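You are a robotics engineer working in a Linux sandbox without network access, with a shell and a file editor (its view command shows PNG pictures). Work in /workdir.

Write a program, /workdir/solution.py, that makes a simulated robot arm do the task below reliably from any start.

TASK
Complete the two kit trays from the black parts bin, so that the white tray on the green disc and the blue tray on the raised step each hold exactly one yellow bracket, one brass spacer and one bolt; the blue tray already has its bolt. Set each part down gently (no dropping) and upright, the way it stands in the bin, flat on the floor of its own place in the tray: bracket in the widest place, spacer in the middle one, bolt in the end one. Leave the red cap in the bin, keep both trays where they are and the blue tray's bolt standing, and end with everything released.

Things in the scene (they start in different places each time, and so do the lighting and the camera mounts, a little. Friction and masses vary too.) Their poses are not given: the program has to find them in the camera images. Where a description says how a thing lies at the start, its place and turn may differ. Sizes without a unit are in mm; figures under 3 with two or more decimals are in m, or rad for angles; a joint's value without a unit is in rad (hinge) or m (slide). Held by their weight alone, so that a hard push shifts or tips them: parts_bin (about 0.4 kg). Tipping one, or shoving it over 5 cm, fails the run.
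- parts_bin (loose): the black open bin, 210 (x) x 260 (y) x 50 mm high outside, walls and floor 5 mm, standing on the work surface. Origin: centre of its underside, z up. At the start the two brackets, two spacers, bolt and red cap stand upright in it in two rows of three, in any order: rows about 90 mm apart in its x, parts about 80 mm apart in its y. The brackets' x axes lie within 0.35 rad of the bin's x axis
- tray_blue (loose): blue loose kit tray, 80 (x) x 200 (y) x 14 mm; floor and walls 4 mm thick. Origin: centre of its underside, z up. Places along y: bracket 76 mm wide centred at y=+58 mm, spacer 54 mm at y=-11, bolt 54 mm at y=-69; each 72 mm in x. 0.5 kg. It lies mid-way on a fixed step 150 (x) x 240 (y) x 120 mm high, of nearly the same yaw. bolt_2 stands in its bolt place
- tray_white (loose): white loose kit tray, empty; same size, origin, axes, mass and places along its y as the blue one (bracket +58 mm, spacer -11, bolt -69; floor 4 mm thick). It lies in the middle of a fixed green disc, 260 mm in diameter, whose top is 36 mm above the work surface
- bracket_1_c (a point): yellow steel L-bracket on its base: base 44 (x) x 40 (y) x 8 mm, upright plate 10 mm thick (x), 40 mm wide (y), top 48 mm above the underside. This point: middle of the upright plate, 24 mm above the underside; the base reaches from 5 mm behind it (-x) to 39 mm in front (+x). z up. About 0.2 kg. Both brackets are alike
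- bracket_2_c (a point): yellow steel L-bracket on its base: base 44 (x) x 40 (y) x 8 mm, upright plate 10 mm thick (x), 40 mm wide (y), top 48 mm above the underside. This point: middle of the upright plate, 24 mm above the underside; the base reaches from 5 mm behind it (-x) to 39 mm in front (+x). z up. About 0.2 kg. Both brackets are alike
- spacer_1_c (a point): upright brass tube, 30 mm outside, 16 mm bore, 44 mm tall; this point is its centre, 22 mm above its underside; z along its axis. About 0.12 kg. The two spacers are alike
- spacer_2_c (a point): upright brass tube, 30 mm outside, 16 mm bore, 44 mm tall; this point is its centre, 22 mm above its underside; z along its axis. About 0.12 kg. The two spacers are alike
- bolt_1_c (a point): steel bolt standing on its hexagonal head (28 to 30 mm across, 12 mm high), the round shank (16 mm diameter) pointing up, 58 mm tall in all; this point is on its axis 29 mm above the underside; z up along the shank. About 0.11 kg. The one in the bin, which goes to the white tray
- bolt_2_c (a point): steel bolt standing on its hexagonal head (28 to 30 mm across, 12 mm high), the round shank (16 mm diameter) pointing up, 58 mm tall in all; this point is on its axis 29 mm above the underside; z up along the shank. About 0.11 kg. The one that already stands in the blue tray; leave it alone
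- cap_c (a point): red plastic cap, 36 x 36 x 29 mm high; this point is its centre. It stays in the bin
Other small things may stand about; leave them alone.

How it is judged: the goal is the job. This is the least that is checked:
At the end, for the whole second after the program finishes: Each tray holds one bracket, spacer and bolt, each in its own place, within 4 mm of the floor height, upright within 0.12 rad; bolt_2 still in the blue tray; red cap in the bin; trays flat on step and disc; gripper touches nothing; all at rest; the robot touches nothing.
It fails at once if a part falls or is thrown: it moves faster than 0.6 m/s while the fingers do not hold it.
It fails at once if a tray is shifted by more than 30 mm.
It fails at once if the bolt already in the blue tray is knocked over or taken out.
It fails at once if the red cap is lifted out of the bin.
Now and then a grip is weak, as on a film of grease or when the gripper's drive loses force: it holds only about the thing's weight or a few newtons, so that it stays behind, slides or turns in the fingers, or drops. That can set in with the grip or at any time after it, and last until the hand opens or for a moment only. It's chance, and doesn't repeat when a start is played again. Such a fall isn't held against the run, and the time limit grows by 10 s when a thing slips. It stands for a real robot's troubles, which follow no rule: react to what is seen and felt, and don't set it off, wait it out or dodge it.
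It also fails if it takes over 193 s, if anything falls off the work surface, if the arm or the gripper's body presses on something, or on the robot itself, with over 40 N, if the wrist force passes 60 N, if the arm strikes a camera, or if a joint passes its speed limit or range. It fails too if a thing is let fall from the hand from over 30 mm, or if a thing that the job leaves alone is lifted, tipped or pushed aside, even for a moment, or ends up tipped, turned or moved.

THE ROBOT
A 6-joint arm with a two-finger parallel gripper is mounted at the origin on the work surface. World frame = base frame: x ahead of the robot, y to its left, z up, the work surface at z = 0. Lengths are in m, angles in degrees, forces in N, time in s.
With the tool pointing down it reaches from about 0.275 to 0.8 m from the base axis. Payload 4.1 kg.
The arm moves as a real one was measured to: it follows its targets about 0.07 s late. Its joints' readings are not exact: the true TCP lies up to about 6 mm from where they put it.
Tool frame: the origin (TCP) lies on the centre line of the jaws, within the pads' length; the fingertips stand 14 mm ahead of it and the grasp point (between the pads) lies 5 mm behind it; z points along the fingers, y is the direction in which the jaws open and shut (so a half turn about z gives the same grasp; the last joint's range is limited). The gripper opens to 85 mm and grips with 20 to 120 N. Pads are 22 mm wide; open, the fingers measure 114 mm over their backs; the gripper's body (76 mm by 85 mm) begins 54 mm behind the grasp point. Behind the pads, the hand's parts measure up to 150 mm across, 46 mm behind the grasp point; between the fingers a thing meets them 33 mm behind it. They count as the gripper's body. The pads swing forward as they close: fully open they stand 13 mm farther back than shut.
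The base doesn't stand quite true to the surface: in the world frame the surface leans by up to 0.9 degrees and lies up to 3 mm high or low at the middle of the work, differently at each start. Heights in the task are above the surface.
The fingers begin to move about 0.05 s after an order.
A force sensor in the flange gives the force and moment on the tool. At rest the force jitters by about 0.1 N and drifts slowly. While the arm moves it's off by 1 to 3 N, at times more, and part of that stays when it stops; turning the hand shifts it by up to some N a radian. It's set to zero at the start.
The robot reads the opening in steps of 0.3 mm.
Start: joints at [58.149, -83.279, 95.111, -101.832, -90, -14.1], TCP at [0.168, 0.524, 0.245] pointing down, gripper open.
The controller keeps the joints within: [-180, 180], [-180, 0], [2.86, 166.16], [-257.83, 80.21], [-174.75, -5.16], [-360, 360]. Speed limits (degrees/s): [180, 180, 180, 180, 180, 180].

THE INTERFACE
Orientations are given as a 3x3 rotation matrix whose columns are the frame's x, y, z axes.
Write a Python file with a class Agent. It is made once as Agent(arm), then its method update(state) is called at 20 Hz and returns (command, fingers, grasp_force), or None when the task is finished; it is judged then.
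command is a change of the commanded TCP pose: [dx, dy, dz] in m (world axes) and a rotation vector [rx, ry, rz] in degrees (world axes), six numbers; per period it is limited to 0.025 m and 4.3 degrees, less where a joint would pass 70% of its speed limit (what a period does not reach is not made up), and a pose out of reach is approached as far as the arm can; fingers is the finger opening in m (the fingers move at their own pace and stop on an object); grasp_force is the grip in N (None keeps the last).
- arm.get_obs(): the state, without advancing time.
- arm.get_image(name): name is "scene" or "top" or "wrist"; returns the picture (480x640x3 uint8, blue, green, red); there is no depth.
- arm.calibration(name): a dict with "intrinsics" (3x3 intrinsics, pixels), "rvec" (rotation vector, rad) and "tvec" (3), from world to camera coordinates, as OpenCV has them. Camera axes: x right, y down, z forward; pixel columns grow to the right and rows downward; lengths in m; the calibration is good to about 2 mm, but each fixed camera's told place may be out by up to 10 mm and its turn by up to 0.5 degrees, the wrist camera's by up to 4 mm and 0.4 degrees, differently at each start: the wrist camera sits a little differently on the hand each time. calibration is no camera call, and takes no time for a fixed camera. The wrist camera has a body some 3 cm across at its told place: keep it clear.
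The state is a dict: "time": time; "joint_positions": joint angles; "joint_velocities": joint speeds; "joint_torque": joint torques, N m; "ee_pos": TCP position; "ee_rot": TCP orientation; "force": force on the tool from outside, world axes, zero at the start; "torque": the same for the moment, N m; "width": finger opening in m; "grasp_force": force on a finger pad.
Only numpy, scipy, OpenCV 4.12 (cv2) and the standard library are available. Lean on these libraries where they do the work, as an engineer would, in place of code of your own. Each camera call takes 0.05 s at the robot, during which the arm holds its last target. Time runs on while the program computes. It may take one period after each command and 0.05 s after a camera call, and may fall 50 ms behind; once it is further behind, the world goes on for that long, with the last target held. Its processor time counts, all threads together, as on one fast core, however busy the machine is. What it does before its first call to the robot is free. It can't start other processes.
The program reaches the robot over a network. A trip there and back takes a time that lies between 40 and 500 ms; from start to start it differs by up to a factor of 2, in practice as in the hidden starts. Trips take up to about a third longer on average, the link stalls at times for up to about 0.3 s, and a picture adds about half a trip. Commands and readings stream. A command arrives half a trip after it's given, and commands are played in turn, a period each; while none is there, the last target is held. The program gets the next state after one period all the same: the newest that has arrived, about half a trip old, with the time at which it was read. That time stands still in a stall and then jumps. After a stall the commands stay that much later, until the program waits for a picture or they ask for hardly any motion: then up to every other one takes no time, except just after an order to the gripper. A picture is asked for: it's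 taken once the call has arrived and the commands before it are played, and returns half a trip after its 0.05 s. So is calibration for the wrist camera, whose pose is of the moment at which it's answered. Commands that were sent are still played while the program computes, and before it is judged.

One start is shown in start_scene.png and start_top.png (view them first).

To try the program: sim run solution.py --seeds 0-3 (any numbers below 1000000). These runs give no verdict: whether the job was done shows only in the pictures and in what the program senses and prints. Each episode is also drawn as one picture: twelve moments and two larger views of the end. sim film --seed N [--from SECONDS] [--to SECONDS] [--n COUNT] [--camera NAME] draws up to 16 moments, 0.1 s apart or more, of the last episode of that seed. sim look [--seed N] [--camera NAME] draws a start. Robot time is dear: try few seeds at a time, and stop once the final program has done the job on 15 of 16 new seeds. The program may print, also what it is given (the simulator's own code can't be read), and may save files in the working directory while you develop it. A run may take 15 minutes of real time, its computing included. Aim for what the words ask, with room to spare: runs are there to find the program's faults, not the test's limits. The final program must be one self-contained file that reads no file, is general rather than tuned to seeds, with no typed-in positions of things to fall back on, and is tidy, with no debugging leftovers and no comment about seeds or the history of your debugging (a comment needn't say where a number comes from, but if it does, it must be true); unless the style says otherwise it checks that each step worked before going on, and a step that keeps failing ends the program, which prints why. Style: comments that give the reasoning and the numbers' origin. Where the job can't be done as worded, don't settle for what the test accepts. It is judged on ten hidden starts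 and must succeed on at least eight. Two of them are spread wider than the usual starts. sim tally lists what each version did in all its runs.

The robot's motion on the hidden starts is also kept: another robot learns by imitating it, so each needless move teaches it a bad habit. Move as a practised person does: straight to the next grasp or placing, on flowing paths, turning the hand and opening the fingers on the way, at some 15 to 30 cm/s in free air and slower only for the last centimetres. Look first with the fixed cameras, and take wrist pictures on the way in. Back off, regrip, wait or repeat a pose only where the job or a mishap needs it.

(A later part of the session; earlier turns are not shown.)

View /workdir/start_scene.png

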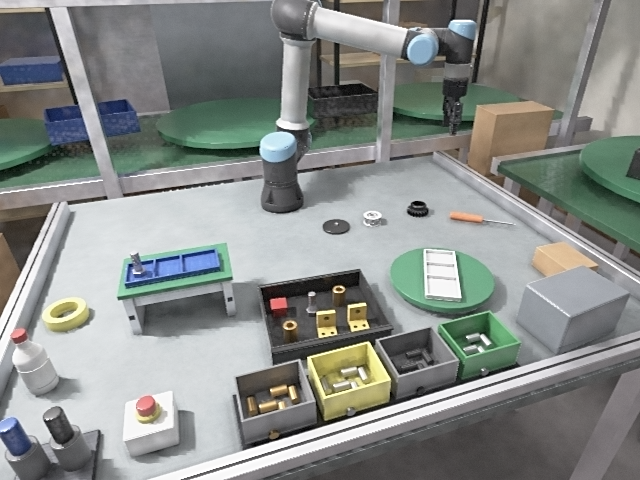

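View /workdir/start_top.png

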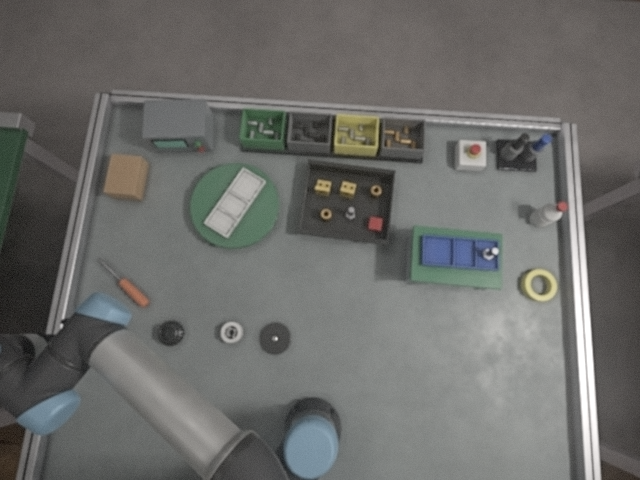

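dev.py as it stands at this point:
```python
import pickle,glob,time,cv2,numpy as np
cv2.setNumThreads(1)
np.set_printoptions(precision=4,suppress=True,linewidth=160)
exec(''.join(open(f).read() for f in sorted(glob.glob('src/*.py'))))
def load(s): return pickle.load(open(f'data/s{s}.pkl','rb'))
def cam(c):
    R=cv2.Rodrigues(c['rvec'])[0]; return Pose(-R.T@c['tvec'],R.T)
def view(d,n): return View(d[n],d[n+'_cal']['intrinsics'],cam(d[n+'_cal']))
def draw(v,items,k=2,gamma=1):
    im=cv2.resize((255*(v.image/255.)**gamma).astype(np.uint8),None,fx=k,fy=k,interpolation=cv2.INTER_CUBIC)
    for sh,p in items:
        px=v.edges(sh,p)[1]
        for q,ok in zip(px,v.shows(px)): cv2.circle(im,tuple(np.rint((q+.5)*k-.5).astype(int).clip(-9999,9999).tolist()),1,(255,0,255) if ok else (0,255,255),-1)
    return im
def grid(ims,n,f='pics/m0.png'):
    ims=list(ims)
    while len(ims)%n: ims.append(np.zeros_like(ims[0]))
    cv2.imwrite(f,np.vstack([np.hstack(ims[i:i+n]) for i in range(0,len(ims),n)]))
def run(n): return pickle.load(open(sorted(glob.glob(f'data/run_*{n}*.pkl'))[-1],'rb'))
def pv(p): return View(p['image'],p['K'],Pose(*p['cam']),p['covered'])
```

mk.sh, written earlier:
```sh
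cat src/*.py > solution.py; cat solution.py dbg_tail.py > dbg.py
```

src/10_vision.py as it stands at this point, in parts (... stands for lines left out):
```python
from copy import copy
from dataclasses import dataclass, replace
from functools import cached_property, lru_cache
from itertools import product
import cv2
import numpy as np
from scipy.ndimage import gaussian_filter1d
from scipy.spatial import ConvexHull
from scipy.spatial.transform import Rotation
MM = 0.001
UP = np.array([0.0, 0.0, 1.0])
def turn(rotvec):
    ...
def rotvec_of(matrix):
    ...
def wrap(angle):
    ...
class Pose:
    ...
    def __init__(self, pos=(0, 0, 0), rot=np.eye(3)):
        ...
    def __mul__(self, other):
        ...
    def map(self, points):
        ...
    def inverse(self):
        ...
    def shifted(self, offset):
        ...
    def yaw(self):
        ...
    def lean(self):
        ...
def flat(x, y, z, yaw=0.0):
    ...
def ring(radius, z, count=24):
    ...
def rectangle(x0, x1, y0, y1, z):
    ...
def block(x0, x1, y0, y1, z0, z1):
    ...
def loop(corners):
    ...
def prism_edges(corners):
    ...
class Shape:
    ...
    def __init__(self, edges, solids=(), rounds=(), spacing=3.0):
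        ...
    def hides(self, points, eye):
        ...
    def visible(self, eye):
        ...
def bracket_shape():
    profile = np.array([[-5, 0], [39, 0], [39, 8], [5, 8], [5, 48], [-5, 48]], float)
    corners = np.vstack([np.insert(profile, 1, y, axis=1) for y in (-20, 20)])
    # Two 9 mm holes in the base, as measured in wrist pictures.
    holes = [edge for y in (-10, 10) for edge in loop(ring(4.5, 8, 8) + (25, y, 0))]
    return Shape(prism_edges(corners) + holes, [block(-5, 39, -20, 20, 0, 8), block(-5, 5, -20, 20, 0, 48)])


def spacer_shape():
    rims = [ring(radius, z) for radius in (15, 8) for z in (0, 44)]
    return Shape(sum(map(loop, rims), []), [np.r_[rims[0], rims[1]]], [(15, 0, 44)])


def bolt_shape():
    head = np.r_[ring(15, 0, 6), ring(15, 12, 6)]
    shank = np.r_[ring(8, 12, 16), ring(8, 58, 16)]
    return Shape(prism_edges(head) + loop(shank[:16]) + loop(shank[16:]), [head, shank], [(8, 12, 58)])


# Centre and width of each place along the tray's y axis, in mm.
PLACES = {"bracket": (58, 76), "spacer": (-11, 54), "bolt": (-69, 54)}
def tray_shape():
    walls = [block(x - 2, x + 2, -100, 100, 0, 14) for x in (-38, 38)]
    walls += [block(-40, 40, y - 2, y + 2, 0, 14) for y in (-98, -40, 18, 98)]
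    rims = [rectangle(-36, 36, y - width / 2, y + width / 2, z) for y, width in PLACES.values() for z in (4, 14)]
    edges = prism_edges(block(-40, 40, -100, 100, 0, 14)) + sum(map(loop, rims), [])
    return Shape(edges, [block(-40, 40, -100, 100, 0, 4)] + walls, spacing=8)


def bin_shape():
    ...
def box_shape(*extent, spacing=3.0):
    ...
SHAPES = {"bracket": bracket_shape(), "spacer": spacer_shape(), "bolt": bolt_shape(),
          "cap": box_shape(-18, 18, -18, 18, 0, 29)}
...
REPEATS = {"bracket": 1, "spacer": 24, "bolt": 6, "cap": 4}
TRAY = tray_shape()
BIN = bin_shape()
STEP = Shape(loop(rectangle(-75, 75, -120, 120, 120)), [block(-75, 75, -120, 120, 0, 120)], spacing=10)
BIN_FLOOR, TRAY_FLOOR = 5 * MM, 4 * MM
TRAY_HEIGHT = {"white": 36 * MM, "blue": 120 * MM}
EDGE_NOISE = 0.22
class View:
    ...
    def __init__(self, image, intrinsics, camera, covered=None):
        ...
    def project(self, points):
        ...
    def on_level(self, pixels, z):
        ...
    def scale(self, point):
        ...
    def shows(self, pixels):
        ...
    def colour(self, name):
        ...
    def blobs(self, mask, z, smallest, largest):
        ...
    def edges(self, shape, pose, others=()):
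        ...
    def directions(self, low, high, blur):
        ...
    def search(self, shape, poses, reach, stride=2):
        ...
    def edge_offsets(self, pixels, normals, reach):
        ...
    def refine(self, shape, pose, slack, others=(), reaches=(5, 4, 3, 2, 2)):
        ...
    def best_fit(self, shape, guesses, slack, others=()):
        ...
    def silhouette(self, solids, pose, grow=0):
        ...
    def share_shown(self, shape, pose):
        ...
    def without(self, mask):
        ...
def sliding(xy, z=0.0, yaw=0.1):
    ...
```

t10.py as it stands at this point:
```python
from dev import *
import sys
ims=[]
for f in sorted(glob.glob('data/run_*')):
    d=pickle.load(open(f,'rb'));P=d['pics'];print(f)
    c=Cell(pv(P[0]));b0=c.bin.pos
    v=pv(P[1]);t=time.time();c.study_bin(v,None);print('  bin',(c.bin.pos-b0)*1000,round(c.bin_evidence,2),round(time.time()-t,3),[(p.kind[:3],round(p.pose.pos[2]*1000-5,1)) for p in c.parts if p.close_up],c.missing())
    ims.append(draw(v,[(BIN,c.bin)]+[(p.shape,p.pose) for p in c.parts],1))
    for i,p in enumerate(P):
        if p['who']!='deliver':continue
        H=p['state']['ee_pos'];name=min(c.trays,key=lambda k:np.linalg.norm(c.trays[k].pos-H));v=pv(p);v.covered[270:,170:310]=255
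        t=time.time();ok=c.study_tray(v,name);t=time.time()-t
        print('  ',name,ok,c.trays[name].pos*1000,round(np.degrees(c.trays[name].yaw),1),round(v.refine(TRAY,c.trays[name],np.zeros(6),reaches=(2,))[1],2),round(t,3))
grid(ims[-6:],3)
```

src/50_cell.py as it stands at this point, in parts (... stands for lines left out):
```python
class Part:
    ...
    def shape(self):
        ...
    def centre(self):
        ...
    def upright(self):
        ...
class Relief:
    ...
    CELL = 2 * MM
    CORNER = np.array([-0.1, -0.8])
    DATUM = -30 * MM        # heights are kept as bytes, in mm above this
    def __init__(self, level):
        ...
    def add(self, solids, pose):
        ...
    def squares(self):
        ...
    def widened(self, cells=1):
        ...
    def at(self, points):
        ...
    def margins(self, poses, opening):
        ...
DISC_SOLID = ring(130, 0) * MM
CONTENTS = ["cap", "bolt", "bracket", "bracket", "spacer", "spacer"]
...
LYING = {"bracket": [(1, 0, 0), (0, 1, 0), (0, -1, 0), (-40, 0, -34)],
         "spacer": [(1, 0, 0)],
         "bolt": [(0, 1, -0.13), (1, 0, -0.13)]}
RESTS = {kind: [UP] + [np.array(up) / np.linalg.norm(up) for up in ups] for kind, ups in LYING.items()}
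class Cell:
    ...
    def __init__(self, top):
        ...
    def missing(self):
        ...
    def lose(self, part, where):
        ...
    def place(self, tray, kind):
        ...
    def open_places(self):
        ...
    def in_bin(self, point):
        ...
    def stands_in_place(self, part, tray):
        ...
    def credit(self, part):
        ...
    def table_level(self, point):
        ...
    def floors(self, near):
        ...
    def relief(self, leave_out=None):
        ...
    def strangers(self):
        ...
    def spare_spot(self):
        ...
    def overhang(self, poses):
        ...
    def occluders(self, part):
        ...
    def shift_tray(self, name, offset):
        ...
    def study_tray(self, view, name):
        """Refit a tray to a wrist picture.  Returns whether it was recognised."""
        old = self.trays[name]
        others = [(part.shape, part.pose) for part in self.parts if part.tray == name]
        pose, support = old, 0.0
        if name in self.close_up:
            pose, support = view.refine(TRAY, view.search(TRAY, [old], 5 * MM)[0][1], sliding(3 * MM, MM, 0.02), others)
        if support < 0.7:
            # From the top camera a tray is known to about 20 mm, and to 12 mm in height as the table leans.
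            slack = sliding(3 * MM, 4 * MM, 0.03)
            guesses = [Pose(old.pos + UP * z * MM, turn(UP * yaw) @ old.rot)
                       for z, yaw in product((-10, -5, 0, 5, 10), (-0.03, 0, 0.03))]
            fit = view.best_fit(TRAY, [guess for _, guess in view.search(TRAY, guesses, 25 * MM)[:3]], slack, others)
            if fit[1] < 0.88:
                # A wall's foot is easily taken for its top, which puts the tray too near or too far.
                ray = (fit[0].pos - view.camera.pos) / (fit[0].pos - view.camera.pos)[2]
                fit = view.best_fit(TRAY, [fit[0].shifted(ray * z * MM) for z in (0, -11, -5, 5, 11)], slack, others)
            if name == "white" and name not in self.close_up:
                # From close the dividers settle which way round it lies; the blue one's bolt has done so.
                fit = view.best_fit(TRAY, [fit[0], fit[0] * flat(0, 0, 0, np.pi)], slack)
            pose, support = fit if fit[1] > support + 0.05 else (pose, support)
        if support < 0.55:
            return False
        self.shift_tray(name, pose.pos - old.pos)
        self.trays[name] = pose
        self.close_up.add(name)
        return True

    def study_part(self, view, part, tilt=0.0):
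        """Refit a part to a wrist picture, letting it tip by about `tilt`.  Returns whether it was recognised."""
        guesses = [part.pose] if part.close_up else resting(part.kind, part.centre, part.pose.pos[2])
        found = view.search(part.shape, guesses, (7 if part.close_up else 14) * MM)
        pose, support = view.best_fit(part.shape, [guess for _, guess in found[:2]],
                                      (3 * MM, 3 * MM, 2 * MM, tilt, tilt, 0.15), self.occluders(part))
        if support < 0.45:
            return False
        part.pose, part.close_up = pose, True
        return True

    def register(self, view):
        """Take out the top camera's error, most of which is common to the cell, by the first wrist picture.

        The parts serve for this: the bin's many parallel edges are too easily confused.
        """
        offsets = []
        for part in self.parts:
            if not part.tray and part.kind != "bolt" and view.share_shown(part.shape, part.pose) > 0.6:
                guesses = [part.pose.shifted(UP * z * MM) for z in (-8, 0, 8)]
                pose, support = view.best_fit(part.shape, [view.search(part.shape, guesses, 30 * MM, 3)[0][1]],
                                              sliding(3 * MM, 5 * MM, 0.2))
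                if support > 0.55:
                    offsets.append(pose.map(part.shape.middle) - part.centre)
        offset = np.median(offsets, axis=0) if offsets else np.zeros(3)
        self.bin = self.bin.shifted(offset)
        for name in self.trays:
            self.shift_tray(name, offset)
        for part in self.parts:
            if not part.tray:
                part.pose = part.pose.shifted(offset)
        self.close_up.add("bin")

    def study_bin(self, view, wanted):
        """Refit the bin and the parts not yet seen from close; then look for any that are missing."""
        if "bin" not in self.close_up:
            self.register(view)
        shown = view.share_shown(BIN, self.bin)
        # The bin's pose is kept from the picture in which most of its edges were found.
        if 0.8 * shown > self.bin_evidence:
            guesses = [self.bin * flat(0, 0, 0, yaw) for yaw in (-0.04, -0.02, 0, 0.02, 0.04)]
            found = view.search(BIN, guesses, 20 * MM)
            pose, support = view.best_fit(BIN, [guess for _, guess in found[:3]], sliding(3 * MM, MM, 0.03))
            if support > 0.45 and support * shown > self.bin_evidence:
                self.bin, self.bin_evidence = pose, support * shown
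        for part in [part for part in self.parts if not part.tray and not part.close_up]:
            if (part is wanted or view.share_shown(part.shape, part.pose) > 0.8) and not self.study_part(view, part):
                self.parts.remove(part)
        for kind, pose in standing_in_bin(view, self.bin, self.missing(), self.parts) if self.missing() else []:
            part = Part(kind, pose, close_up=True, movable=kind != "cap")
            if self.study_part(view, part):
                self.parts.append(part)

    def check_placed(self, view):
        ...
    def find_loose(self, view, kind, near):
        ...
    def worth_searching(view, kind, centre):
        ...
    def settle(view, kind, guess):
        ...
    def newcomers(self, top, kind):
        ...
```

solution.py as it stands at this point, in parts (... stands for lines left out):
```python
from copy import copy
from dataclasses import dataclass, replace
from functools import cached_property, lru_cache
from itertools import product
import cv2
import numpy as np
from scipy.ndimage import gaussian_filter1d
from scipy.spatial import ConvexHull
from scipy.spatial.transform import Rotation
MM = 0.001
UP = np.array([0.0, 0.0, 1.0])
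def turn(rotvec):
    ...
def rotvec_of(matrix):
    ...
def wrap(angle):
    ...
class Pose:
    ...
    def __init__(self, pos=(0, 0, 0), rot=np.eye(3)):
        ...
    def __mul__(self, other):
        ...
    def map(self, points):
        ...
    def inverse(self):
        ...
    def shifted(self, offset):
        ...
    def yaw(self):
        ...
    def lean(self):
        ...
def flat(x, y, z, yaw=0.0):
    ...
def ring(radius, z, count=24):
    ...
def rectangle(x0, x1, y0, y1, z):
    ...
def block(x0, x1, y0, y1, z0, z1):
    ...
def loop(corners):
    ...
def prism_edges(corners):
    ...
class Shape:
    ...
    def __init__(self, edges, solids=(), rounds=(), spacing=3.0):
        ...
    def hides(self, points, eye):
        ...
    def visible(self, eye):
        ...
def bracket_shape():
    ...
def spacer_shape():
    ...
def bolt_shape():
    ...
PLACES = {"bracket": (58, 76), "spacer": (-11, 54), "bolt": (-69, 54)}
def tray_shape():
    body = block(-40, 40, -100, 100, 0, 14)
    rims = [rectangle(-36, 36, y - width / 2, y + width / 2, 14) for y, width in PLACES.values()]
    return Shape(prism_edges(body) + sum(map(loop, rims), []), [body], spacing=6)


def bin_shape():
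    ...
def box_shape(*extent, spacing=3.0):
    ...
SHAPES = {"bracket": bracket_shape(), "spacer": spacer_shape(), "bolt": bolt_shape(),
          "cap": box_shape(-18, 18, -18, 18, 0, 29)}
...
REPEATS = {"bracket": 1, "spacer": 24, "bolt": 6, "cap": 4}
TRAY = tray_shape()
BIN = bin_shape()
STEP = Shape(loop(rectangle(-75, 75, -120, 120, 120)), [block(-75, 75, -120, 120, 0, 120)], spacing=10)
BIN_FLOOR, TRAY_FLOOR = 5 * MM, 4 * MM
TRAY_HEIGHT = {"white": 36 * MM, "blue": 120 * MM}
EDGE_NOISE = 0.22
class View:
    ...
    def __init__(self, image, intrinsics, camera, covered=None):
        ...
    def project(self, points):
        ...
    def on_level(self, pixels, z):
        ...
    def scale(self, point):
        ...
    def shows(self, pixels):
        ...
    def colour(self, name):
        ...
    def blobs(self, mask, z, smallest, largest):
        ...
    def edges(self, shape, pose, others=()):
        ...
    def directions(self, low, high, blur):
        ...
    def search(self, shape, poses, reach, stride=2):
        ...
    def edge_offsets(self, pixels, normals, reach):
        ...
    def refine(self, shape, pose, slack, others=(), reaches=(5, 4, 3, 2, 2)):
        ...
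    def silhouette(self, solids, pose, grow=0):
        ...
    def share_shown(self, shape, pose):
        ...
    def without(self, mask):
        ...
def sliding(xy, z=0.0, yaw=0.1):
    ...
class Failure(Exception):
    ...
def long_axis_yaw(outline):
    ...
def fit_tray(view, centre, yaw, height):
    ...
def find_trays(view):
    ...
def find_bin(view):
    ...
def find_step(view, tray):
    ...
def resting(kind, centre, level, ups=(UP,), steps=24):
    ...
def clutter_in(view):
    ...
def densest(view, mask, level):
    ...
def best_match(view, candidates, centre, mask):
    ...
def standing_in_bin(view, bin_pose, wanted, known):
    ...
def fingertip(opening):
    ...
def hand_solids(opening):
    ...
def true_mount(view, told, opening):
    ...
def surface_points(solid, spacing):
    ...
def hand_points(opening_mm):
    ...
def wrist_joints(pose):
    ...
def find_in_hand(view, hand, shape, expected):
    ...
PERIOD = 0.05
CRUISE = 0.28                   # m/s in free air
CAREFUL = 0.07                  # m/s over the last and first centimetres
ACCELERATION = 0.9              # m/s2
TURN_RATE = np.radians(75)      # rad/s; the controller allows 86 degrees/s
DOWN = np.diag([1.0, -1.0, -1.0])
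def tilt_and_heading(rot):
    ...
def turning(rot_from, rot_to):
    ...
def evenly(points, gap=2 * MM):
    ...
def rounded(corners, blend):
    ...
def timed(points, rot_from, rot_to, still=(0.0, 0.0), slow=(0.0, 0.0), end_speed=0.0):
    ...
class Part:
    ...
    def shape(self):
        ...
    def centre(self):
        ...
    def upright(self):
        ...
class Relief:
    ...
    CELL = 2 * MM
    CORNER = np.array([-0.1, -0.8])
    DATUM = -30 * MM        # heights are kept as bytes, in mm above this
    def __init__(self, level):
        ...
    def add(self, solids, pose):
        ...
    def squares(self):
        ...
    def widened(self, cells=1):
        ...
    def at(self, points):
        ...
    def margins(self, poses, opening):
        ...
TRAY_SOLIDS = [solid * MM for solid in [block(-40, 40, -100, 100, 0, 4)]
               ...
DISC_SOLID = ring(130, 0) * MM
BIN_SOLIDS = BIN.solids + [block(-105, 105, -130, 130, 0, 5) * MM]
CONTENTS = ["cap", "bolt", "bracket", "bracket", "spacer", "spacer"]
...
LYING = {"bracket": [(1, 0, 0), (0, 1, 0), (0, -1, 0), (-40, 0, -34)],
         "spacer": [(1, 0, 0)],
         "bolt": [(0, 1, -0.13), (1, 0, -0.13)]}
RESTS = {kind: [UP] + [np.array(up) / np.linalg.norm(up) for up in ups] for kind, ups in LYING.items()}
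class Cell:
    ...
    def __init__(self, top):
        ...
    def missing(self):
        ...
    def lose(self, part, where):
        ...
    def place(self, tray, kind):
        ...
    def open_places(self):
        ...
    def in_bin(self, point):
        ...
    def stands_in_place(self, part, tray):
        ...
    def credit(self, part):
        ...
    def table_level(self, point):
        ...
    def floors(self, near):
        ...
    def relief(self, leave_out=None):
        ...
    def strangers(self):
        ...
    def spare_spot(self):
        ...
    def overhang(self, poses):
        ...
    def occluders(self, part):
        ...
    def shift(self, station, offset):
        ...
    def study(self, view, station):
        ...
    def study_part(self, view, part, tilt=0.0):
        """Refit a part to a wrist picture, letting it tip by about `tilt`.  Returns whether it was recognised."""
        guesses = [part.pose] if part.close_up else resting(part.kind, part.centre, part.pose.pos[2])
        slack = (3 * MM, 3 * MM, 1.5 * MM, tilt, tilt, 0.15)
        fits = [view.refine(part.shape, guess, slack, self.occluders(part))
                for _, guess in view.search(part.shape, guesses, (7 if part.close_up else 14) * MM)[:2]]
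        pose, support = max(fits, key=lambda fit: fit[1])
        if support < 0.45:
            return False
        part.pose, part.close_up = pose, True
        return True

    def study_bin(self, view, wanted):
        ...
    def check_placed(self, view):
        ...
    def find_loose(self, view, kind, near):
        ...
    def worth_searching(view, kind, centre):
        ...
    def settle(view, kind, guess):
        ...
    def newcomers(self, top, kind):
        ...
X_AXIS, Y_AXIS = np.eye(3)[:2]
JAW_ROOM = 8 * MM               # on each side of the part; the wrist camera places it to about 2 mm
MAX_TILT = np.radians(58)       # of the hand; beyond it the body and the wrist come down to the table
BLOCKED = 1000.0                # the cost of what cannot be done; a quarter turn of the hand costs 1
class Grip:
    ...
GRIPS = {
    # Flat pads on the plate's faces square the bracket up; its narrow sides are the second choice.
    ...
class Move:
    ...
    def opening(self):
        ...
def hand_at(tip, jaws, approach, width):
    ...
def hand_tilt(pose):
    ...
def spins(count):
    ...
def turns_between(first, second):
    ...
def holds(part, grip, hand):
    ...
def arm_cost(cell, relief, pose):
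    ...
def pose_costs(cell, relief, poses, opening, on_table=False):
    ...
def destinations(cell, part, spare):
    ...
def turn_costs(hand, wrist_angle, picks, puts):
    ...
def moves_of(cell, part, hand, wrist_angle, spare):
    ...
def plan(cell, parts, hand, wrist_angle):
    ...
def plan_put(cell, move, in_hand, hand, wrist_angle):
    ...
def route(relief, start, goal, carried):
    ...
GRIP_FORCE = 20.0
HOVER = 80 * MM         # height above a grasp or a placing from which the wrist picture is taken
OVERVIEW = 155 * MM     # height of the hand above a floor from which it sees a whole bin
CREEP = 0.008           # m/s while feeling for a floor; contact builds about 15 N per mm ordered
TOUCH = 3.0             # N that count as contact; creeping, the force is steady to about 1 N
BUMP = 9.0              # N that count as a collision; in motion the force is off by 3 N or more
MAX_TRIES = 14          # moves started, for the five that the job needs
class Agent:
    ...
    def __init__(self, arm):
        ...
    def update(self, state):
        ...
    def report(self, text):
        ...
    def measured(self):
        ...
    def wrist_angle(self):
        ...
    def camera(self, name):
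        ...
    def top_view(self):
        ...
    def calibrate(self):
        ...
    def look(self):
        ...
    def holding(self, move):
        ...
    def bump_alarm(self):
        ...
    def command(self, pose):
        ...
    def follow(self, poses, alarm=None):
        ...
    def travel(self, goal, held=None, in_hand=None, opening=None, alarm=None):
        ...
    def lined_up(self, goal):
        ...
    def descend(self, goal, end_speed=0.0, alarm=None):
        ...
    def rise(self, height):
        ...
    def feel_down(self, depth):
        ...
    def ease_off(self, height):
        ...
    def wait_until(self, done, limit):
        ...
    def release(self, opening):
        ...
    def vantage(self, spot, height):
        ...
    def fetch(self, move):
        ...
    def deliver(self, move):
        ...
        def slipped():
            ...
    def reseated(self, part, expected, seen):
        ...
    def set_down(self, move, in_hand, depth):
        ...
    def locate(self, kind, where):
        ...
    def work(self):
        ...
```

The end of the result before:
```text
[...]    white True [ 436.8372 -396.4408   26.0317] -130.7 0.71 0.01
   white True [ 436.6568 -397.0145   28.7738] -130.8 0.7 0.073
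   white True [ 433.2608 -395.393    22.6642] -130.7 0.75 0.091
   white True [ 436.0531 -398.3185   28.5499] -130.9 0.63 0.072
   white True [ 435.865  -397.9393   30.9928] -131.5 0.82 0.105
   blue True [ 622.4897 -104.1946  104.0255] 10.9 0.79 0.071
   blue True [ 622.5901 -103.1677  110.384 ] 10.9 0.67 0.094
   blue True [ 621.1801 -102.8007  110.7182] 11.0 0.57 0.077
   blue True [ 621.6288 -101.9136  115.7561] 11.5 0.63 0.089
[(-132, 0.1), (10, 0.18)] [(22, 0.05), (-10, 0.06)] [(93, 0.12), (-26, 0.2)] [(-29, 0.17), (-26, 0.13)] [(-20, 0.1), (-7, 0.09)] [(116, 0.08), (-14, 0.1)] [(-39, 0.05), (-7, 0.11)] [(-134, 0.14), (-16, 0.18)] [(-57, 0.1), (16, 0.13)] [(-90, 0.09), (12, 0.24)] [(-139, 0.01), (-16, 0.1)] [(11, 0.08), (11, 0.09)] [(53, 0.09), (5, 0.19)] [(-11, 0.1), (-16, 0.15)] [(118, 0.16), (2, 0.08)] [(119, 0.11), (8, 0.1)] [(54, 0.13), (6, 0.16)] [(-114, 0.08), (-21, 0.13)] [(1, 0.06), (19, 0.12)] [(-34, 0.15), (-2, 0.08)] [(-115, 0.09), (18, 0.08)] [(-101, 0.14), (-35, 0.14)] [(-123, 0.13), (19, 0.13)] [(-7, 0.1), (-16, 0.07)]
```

```bash
cd /workdir; python3 - <<'E'
s=open('src/10_vision.py').read()
s=s.replace("y + width / 2, z) for y, width in PLACES.values() for z in (4, 14)]","y + width / 2, 14) for y, width in PLACES.values()]").replace("+ walls, spacing=8)","+ walls, spacing=6)")
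open('src/10_vision.py','w').write(s)
E
python3 t10.py | grep -v bin; cat > t11.py <<'E'
from dev import *
for f in sorted(glob.glob('data/run_*')):
    d=pickle.load(open(f,'rb'));P=d['pics'];print(f,'bin z',round(P[2]['bin'][0][2]*1e3+5,1))
    v=pv(P[1])
    for k,a,b,t in P[2]['parts']:
        p=Pose(a,b);sh=SHAPES[k]
        if t or v.share_shown(sh,p)<.9:continue
        m=p.map(sh.middle);ray=(m-v.camera.pos)/(m-v.camera.pos)[2]
        F=[v.refine(sh,p.shifted(ray*z*MM),sliding(.02,.02,.2)) for z in(-8,0,8)]
        print('   ',k,round(a[2]*1e3,1),[(round(float(q.pos[2])*1e3,1),round(s,2)) for q,s in F])
E
python3 t11.py
```

```text
data/run_41_17214.pkl
   white True [ 467.6497 -115.9135   27.3742] 117.2 0.97 0.051
   white True [ 467.7321 -116.5932   27.5378] 117.2 0.86 0.007
   blue True [ 419.2616 -389.5851  107.9996] -12.6 0.91 0.043
   blue True [ 418.7673 -389.8513  107.8332] -12.8 0.66 0.065
   white True [ 468.2327 -115.7839   27.3694] 117.2 0.87 0.007
data/run_44_13664.pkl
   white True [466.22   261.6938  31.5176] 93.1 0.83 0.07
   white True [466.9497 260.599   32.4487] 93.0 0.87 0.01
   blue True [441.7364 -79.9512 112.2962] -24.7 0.95 0.037
   blue True [442.3666 -80.7422 115.347 ] -24.6 0.87 0.088
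   white True [465.7854 261.6707  31.8876] 93.0 0.86 0.009
   white True [465.4905 260.3256  33.3877] 93.1 0.87 0.016
   blue True [442.0639 -80.7027 111.465 ] -24.7 0.71 0.068
   blue True [442.6069 -83.8077 106.1284] -24.3 0.84 0.075
   white True [466.0692 262.2256  31.4511] 93.0 0.85 0.007
   white True [466.6039 260.9053  32.4679] 93.0 0.81 0.008
data/run_45_17217.pkl
   white True [494.4141  45.9416  31.5678] 1.8 0.97 0.049
   white True [494.2182  46.2858  31.7849] 1.8 0.97 0.008
   white True [494.1266  45.4465  31.7048] 1.7 0.76 0.006
   blue True [454.9196 450.5422 115.5796] 19.2 0.95 0.04
   blue True [454.927  450.2188 115.2737] 19.2 0.82 0.007
data/run_58_17215.pkl
   white True [ 531.9339 -428.7463   34.3425] 53.1 0.98 0.047
   blue True [572.6601  62.5756 114.5686] 5.1 0.95 0.037
   white True [ 531.8177 -429.9654   33.914 ] 53.1 0.77 0.008
   blue True [573.615   62.4758 113.929 ] 5.0 0.8 0.009
   white True [ 531.6458 -427.4346   34.2641] 53.1 0.8 0.007
data/run_59_17219.pkl
   blue True [587.4003 -81.6369 112.7488] -15.2 0.95 0.043
   white True [ 478.1203 -387.8567   29.5808] -10.6 0.97 0.051
   white True [ 478.2958 -388.0934   29.3706] -10.6 0.95 0.008
   white True [ 476.8514 -390.1572   28.1764] -10.7 0.96 0.008
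   blue True [586.1777 -84.2484 112.1291] -15.3 0.88 0.008
data/run_63_13663.pkl
   white True [ 436.9475 -396.4291   26.0332] -130.7 0.78 0.074
   white True [ 436.5316 -396.5049   25.0626] -130.7 0.83 0.01
   white True [ 436.4953 -397.0644   28.1476] -130.7 0.77 0.078
   white True [ 435.8508 -396.1017   28.2153] -130.8 0.75 0.011
   white True [ 436.0102 -398.3262   28.3957] -130.9 0.84 0.008
   white True [ 435.8049 -397.9417   30.3213] -131.4 0.82 0.01
   blue True [ 619.413  -102.389   114.5329] 11.0 0.9 0.049
   blue True [ 620.2982 -102.4826  114.7489] 10.9 0.69 0.013
   blue True [ 621.6099 -101.5965  113.931 ] 11.3 0.65 0.081
   blue True [ 621.6555 -101.9766  115.6606] 11.5 0.73 0.102
data/run_41_17214.pkl bin z 1.2
    bracket 1.7 [(2.2, 0.81), (2.3, 0.81), (2.4, 0.8)]
    bracket 1.1 [(0.7, 0.86), (0.8, 0.86), (0.9, 0.86)]
    spacer 1.0 [(-12.1, 0.71), (-11.4, 0.71), (-10.7, 0.71)]
    bolt 1.0 [(-9.1, 0.81), (-7.4, 0.81), (-6.3, 0.82)]
data/run_44_13664.pkl bin z -3.1
    spacer -3.4 [(-7.6, 0.74), (-7.0, 0.73), (-6.3, 0.72)]
    spacer -3.4 [(-9.2, 0.67), (-8.4, 0.69), (-7.5, 0.69)]
    bolt -3.3 [(-4.7, 0.91), (-4.1, 0.91), (-3.6, 0.91)]
data/run_45_17217.pkl bin z -0.7
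    cap -1.3 [(-4.6, 0.69), (-4.3, 0.69), (-4.2, 0.7)]
    bracket -0.1 [(1.5, 0.8), (1.7, 0.8), (1.8, 0.8)]
    spacer -1.0 [(-6.9, 0.82), (-6.3, 0.82), (-5.4, 0.8)]
data/run_58_17215.pkl bin z -5.9
    bolt -5.8 [(-2.7, 0.76), (-2.2, 0.75), (-1.9, 0.76)]
    spacer -6.3 [(-10.5, 0.87), (-10.1, 0.87), (-9.8, 0.87)]
    spacer -5.9 [(-7.8, 0.92), (-7.0, 0.92), (-6.3, 0.9)]
data/run_59_17219.pkl bin z 1.0
    cap 1.0 [(0.5, 0.56), (1.2, 0.55), (1.6, 0.57)]
    bracket 0.5 [(-0.9, 0.97), (-0.8, 0.97), (-0.7, 0.97)]
    spacer 0.6 [(-8.0, 0.76), (-6.5, 0.74), (-5.2, 0.7)]
    spacer 0.6 [(-7.7, 0.76), (-7.2, 0.74), (-6.9, 0.74)]
    bolt 1.0 [(-0.6, 0.75), (-0.2, 0.74), (0.2, 0.75)]
data/run_63_13663.pkl bin z 3.1
    cap 2.9 [(1.6, 0.58), (2.0, 0.57), (2.3, 0.55)]
    bracket 2.8 [(1.1, 0.83), (1.3, 0.83), (1.6, 0.83)]
    spacer 3.0 [(-7.4, 0.84), (-6.8, 0.84), (-6.1, 0.87)]
    bolt 2.9 [(-0.1, 0.81), (0.4, 0.83), (0.9, 0.83)]
```

```bash
cd /workdir; python3 - <<'E'
s=open('src/10_vision.py').read()
a=s.index("def spacer_shape");b=s.index("def bolt_shape")
s=s[:a]+'''def spacer_shape():
    """In wrist pictures the tube measures 3 % under its size, which would read as 7 mm of distance."""
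    rims = [ring(0.97 * radius, z) for radius in (15, 8) for z in (0, 44)]
    return Shape(sum(map(loop, rims), []), [np.r_[rims[0], rims[1]]], [(0.97 * 15, 0, 44)])


'''+s[b:]
open('src/10_vision.py','w').write(s)
s=open('src/50_cell.py').read()
s=s.replace("        if support < 0.7:\n            # From","        if support < 0.5:\n            # From").replace("if support < 0.55:\n            return False\n        self.shift_tray","if support < 0.5:\n            return False\n        self.shift_tray")
s=s.replace("sliding(3 * MM, MM, 0.02), others)","sliding(3 * MM, 0.3 * MM, 0.01), others)")
s=s.replace("            pose, support = fit if fit[1] > support + 0.05 else (pose, support)\n","            pose, support = fit\n")
s=s.replace('''                guesses = [part.pose.shifted(UP * z * MM) for z in (-8, 0, 8)]
                pose, support = view.best_fit(part.shape, [view.search(part.shape, guesses, 30 * MM, 3)[0][1]],
                                              sliding(3 * MM, 5 * MM, 0.2))
''','''                guess = view.search(part.shape, [part.pose], 30 * MM, 3)[0][1]
                pose, support = view.refine(part.shape, guess, sliding(5 * MM, 10 * MM, 0.2))
''').replace("sliding(3 * MM, MM, 0.03))\n            if support > 0.45","sliding(3 * MM, 2 * MM, 0.03))\n            if support > 0.45")
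s=s.replace("(3 * MM, 3 * MM, 2 * MM, tilt, tilt, 0.15)","(3 * MM, 3 * MM, 1.5 * MM, tilt, tilt, 0.15)")
open('src/50_cell.py','w').write(s)
E
python3 t10.py | grep bin | sed 's/np.float64//g'; python3 t11.py | grep -E 'spacer|bin'
```

View /workdir/pics/m0.png

```text
  bin [-3.761   3.9622 -3.8064] 0.45 0.123 [('bra', (-3.5)), ('bra', (-3.9)), ('spa', (-4.0)), ('bol', (-4.1))] []
  bin [-9.543   4.0398 -4.933 ] 0.36 0.056 [('spa', (-3.3)), ('spa', (-3.2)), ('bol', (-3.6))] []
  bin [-1.7165 -3.726  -5.2484] 0.61 0.073 [('cap', (-3.7)), ('bra', (-3.1)), ('spa', (-3.2))] []
  bin [11.9267 -8.5909 -2.4313] 0.17 0.052 [('spa', (-4.3)), ('spa', (-4.1)), ('bol', (-4.4))] []
  bin [-13.477   -4.7098  -2.6585] 0.4 0.12 [('cap', (-3.9)), ('bra', (-4.1)), ('bra', (-4.2)), ('spa', (-3.6)), ('spa', (-3.7)), ('bol', (-3.7))] []
  bin [-14.3286   1.1715  -2.0859] 0.44 0.086 [('cap', (-3.4)), ('bra', (-3.4)), ('spa', (-3.5)), ('bol', (-3.6))] []
data/run_41_17214.pkl bin z 1.2
    spacer 1.0 [(-5.3, 0.72), (-4.7, 0.71), (-4.2, 0.71)]
data/run_44_13664.pkl bin z -3.1
    spacer -3.4 [(-1.3, 0.76), (-0.5, 0.75), (0.5, 0.74)]
    spacer -3.4 [(-2.6, 0.68), (-1.7, 0.69), (-0.9, 0.67)]
data/run_45_17217.pkl bin z -0.7
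    spacer -1.0 [(-0.4, 0.82), (0.2, 0.82), (0.9, 0.82)]
data/run_58_17215.pkl bin z -5.9
    spacer -6.3 [(-5.3, 0.88), (-4.9, 0.88), (-4.4, 0.88)]
    spacer -5.9 [(-1.2, 0.91), (-0.5, 0.91), (0.3, 0.91)]
data/run_59_17219.pkl bin z 1.0
    spacer 0.6 [(-1.6, 0.78), (0.1, 0.75), (1.3, 0.72)]
    spacer 0.6 [(-1.8, 0.73), (-1.3, 0.73), (-0.9, 0.72)]
data/run_63_13663.pkl bin z 3.1
    spacer 3.0 [(-0.4, 0.82), (0.1, 0.84), (0.7, 0.82)]
```

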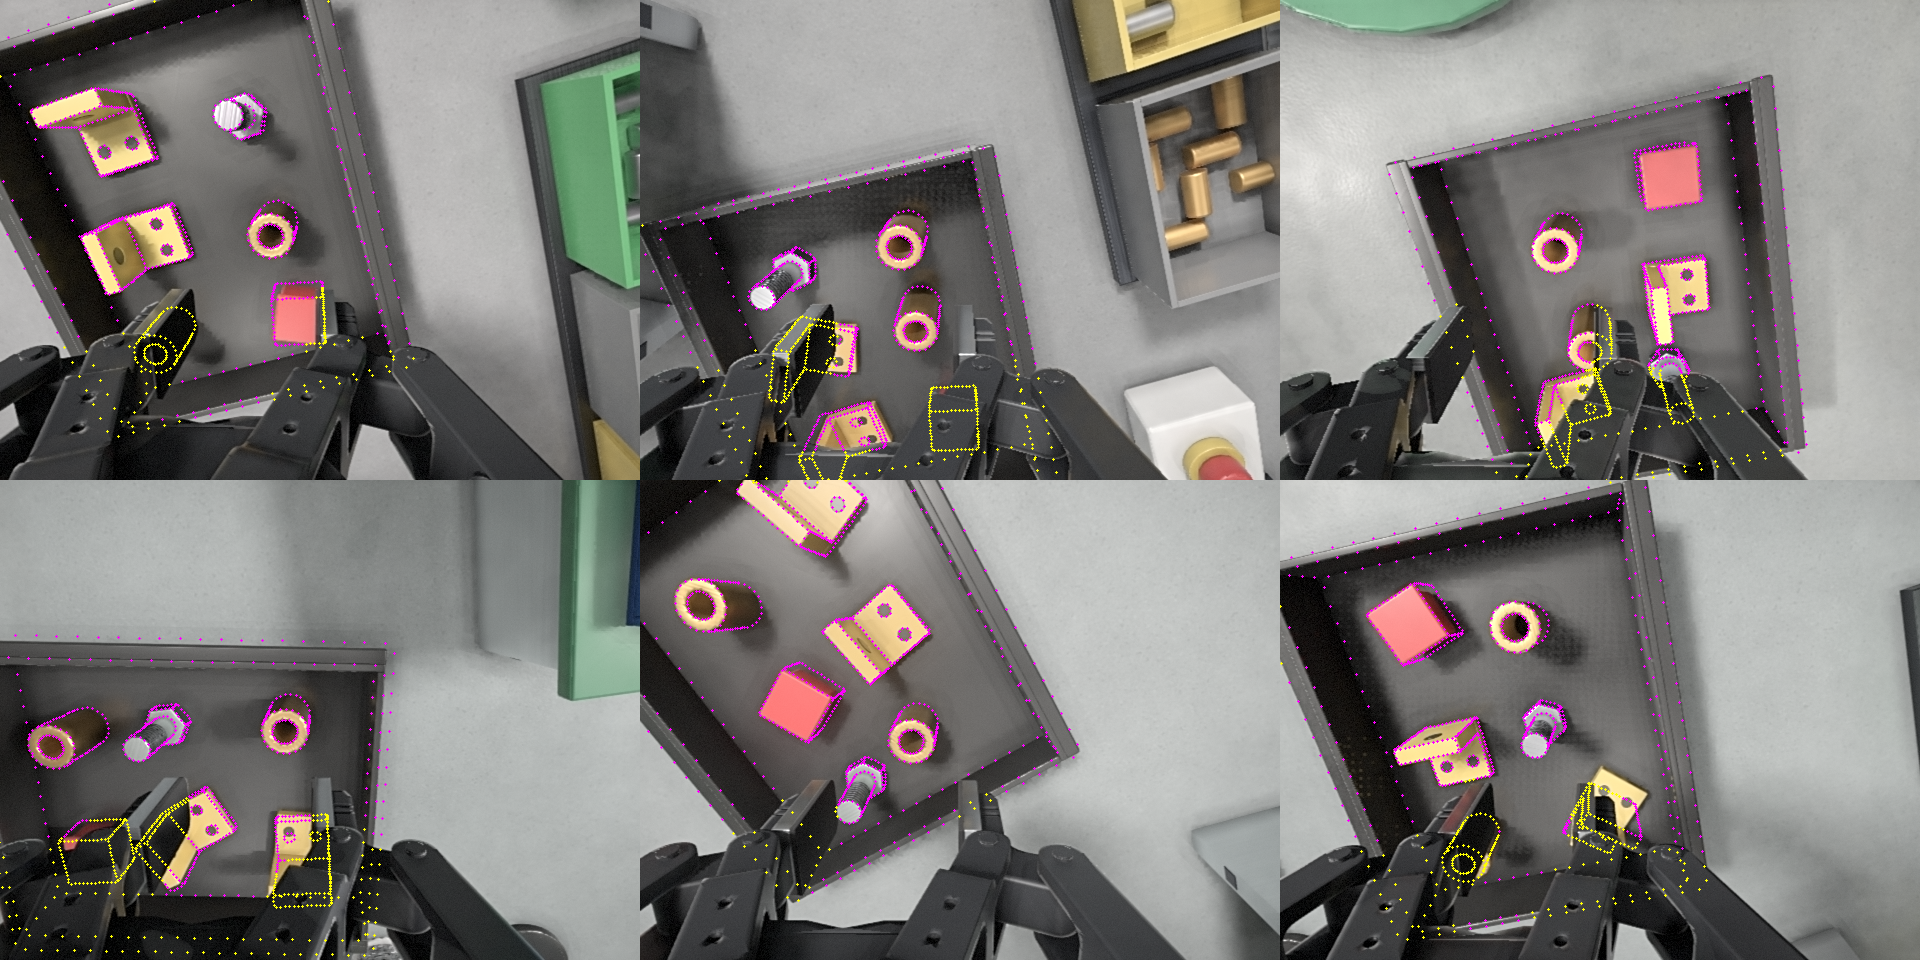

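```bash
cd /workdir; cat > t12.py <<'E'
from dev import *
d=run('17215');P=d['pics'];c=Cell(pv(P[0]));v=pv(P[1]);c.register(v);b=c.bin;print(b.pos,np.degrees(b.yaw))
F=[]
for dx in range(-20,21,4):
  for dy in range(-16,17,4):
    q,s=v.refine(BIN,b*Pose((dx*MM,dy*MM,0)),sliding(.003,.002,.03));F.append((s,v.search(BIN,[q],0,1)[0][0],(q.pos-b.pos)*1000,np.degrees(q.yaw),q))
F.sort(key=lambda f:-f[0]);U=[]
for x in F:
    if all(np.linalg.norm(x[2]-u[2])>2 for u in U):U.append(x)
for u in U[:6]:print(u[:4])
t=pv(P[0]);b0=Cell(t).bin;x,y=(t.project(b0.pos+UP*.03)*6).astype(int)
grid([draw(v,[(BIN,U[0][4])],1,.6),draw(t,[(BIN,b0)],6,.6)[y-240-40:y+240-40,x-320:x+320]],2)
E
python3 t12.py
```

View /workdir/pics/m0.png

```text
[ 0.3953  0.3822 -0.0041] -4.6989691915891685
(0.7760864496231079, 0.2962415814399719, array([15.0048,  0.8223, -1.1484]), np.float64(-3.945647275121523))
(0.6885404586791992, 0.2581331729888916, array([15.4228,  5.5842, -0.663 ]), np.float64(-3.970062407060126))
(0.6734697222709656, 0.2637353837490082, array([14.7218, -3.4749, -1.0096]), np.float64(-3.9137808173081656))
(0.5930252075195312, 0.23559775948524475, array([ 14.3331, -11.0218,   0.1372]), np.float64(-3.925634450062186))
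(0.5800203084945679, 0.23567301034927368, array([14.2954, -6.2291, -1.1804]), np.float64(-4.138245027502072))
(0.5742871761322021, 0.20505154132843018, array([16.0264, 15.1209, -0.9343]), np.float64(-3.9310446511515824))
```

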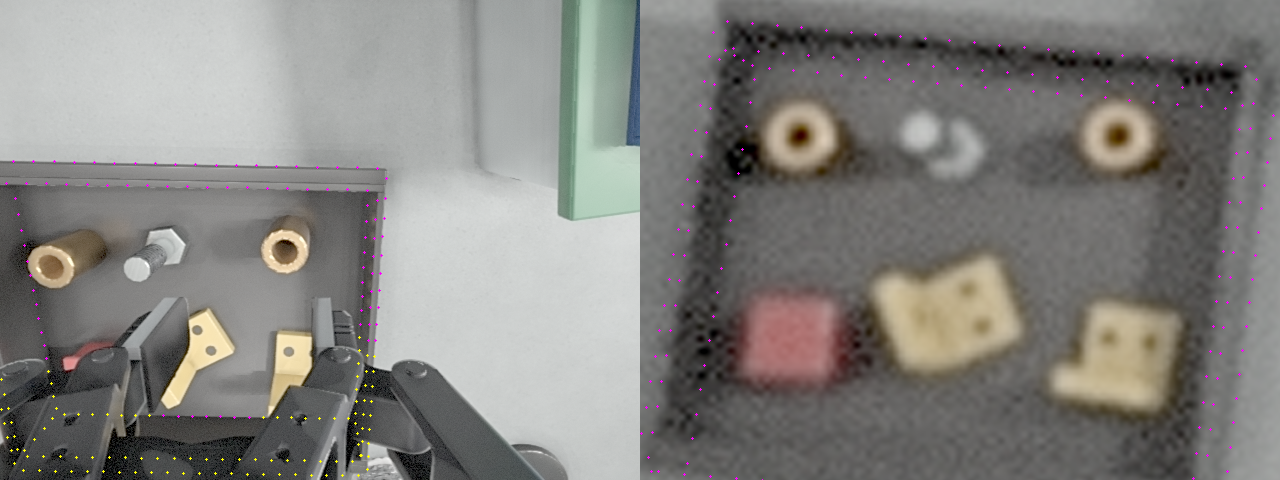

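```bash
cd /workdir; python3 - <<'E'
s=open('src/50_cell.py').read()
s=s.replace('''            found = view.search(BIN, guesses, 20 * MM)
            pose, support = view.best_fit(BIN, [guess for _, guess in found[:3]], sliding(3 * MM, 2 * MM, 0.03))
''','''            slack = sliding(3 * MM, 2 * MM, 0.03)
            pose, support = view.refine(BIN, view.search(BIN, guesses, 20 * MM)[0][1], slack)
            # A poor fit has usually slipped by the width of a wall or of the lip.
            for slips in (np.outer((0, -13, -6, 6, 13), (MM, 0, 0)), np.outer((0, -10, -5, 5, 10), (0, MM, 0))):
                if support < 0.72:
                    pose, support = view.best_fit(BIN, [pose * Pose(slip) for slip in slips], slack)
''').replace("if 0.8 * shown > self.bin_evidence","if 0.65 * shown > self.bin_evidence")
open('src/50_cell.py','w').write(s)
E
python3 t10.py | grep bin | sed 's/np.float64//g'
cat > inj_tail.py <<'E'

# fault injection: let go of the part at a random moment of the carry
_Agent2 = Agent
class Agent(_Agent2):
    def __init__(s, arm):
        super().__init__(arm); s._n=0; s._drop=None; s._rng=np.random.default_rng(); s._done=set()
    def deliver(s, move):
        s._carry=move; s._k=0; s._drop=None
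        if move.part.kind in KINDS and move.part.kind not in s._done and len(s._done)<NDROP:
            s._done.add(move.part.kind); s._drop=s._rng.uniform(*FRAC)
        yield from super().deliver(move)
        s._drop=None
    def command(s, pose):
        c,o,f=super().command(pose)
        if s._drop is not None:
            m=s._carry; fr=np.linalg.norm((pose.pos-m.pick.pos)[:2])/np.linalg.norm((m.put.pos-m.pick.pos)[:2])
            if fr>s._drop or s._k:
                s._k+=1
                if s._k==1: s.report(f'INJECT drop at {pose.pos.round(3)} frac {fr:.2f}')
                if s._k<=3: o=m.width+0.012
                else: s._drop=None
        return c,o,f
E
cat > mki.sh <<'E'
sh mk.sh; (cat dbg.py; echo "KINDS=$1; NDROP=$2; FRAC=$3"; cat inj_tail.py) > inj.py
E
sh mki.sh "('bolt','spacer','bracket')" 3 "(0.02,0.9)"; sim run inj.py --seeds 12,3,7
```

```text
  bin [-3.7461  3.963  -3.785 ] 0.45 0.113 [('bra', (-3.5)), ('bra', (-3.9)), ('spa', (-4.0)), ('bol', (-4.1))] []
  bin [-9.468   4.0444 -4.9492] 0.35 0.05 [('spa', (-3.3)), ('spa', (-3.2)), ('bol', (-3.6))] []
  bin [-1.6508 -3.7075 -5.5825] 0.6 0.113 [('cap', (-3.7)), ('bra', (-3.1)), ('spa', (-3.2))] []
  bin [ 7.7416 -4.5177 -6.3256] 0.29 0.082 [('spa', (-4.5)), ('spa', (-4.1)), ('bol', (-4.5))] []
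  bin [-13.477   -4.7098  -2.6585] 0.4 0.112 [('cap', (-3.9)), ('bra', (-4.1)), ('bra', (-4.2)), ('spa', (-3.6)), ('spa', (-3.7)), ('bol', (-3.7))] []
  bin [-12.9762   0.8245  -0.7489] 0.44 0.134 [('cap', (-3.4)), ('bra', (-3.4)), ('spa', (-3.5)), ('bol', (-3.6))] []
seed 12: stopped at 169.52 s: the program stopped with an error, or used up its computing time (169.52 s, 5.03 s of it while the program computed)
  peaks (forces smoothed over 0.04 s; joint_speed as a share of its limit): {'wrist_N': 24.96, 'joint_speed': 0.52}
  printed:
    Exception ignored in: <_io.BufferedWriter name='data/run_58_23394.pkl'>
    Traceback (most recent call last):
      File "/workdir/inj.py", line 1654, in update
        _p.dump(dict(log=s._log,pics=s._pics),open('data/run_%s.pkl'%s._id,'wb')); print('log',s._id); r=None
    OSError: [Errno 27] File too large
    Traceback (most recent call last):
      File "/workdir/inj.py", line 1654, in update
        _p.dump(dict(log=s._log,pics=s._pics),open('data/run_%s.pkl'%s._id,'wb')); print('log',s._id); r=None
        ~~~~~~~^^^^^^^^^^^^^^^^^^^^^^^^^^^^^^^^^^^^^^^^^^^^^^^^^^^^^^^^^^^^^^^^^^
    OSError: [Errno 27] File too large
       5.1 s  INJECT drop at [0.485 0.215 0.177] frac 0.21
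       5.7 s  the bolt slipped out of the fingers
       6.5 s  found the bolt standing
      12.4 s  INJECT drop at [ 0.522 -0.333  0.172] frac 0.86
      13.0 s  the spacer slipped out of the fingers
      13.6 s  found the spacer lying
      21.9 s  the spacer has slid 4 mm and turned 1 degrees
      25.0 s  spacer set down for a new grasp
      32.5 s  the spacer has slid 9 mm and turned 30 degrees
      37.1 s  spacer set down for a new grasp
      45.1 s  the spacer has slid 2 mm and turned 4 degrees
      50.1 s  spacer set down for a new grasp
      63.5 s  spacer set down for a new grasp
      77.1 s  spacer set down for a new grasp
      90.1 s  spacer set down for a new grasp
     103.4 s  spacer set down for a new grasp
     116.7 s  spacer set down for a new grasp
     129.7 s  spacer set down for a new grasp
     143.1 s  spacer set down for a new grasp
     156.2 s  spacer set down for a new grasp
     169.5 s  spacer set down for a new grasp
     169.5 s  stopping: the trays are still not complete after 14 tries
seed 3: stopped at 59.31 s: the force at the wrist passed 60 N (59.31 s, 5.06 s of it while the program computed)
  peaks (forces smoothed over 0.04 s; joint_speed as a share of its limit): {'wrist_N': 61.52, 'joint_speed': 0.45}
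  printed:
       6.2 s  INJECT drop at [ 0.577 -0.162  0.152] frac 0.50
       6.8 s  the spacer slipped out of the fingers
       7.3 s  found the spacer standing
      13.3 s  spacer set down in the white tray
      17.4 s  INJECT drop at [0.626 0.078 0.085] frac 0.06
      18.0 s  the bolt slipped out of the fingers
      18.6 s  found the bolt lying
      22.9 s  INJECT drop at [0.633 0.043 0.105] frac 0.13
      23.5 s  the bracket slipped out of the fingers
      24.0 s  found the bracket lying
      36.2 s  bracket set down for a new grasp
      43.7 s  the spacer landed early
      45.9 s  the spacer was not seen standing in its place
      46.8 s  found the spacer lying
      49.2 s  no spacer where one was expected
      51.8 s  found the spacer lying
seed 7: ran (12.46 s, 3.37 s of it while the program computed)
  peaks (forces smoothed over 0.04 s; joint_speed as a share of its limit): {'wrist_N': 3.77, 'joint_speed': 0.23}
  printed:
       6.1 s  INJECT drop at [ 0.54  -0.218  0.191] frac 0.87
       6.7 s  the bolt slipped out of the fingers
       7.3 s  found the bolt lying
      11.1 s  stopping: the hand has no room to take the bolt
    log 50_23392
seed 3 drawn, picture: /workdir/pics/film_41_3.png
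seed 7 drawn, picture: /workdir/pics/film_41_7.png
seed 12 drawn, picture: /workdir/pics/film_41_12.png
3 run
```

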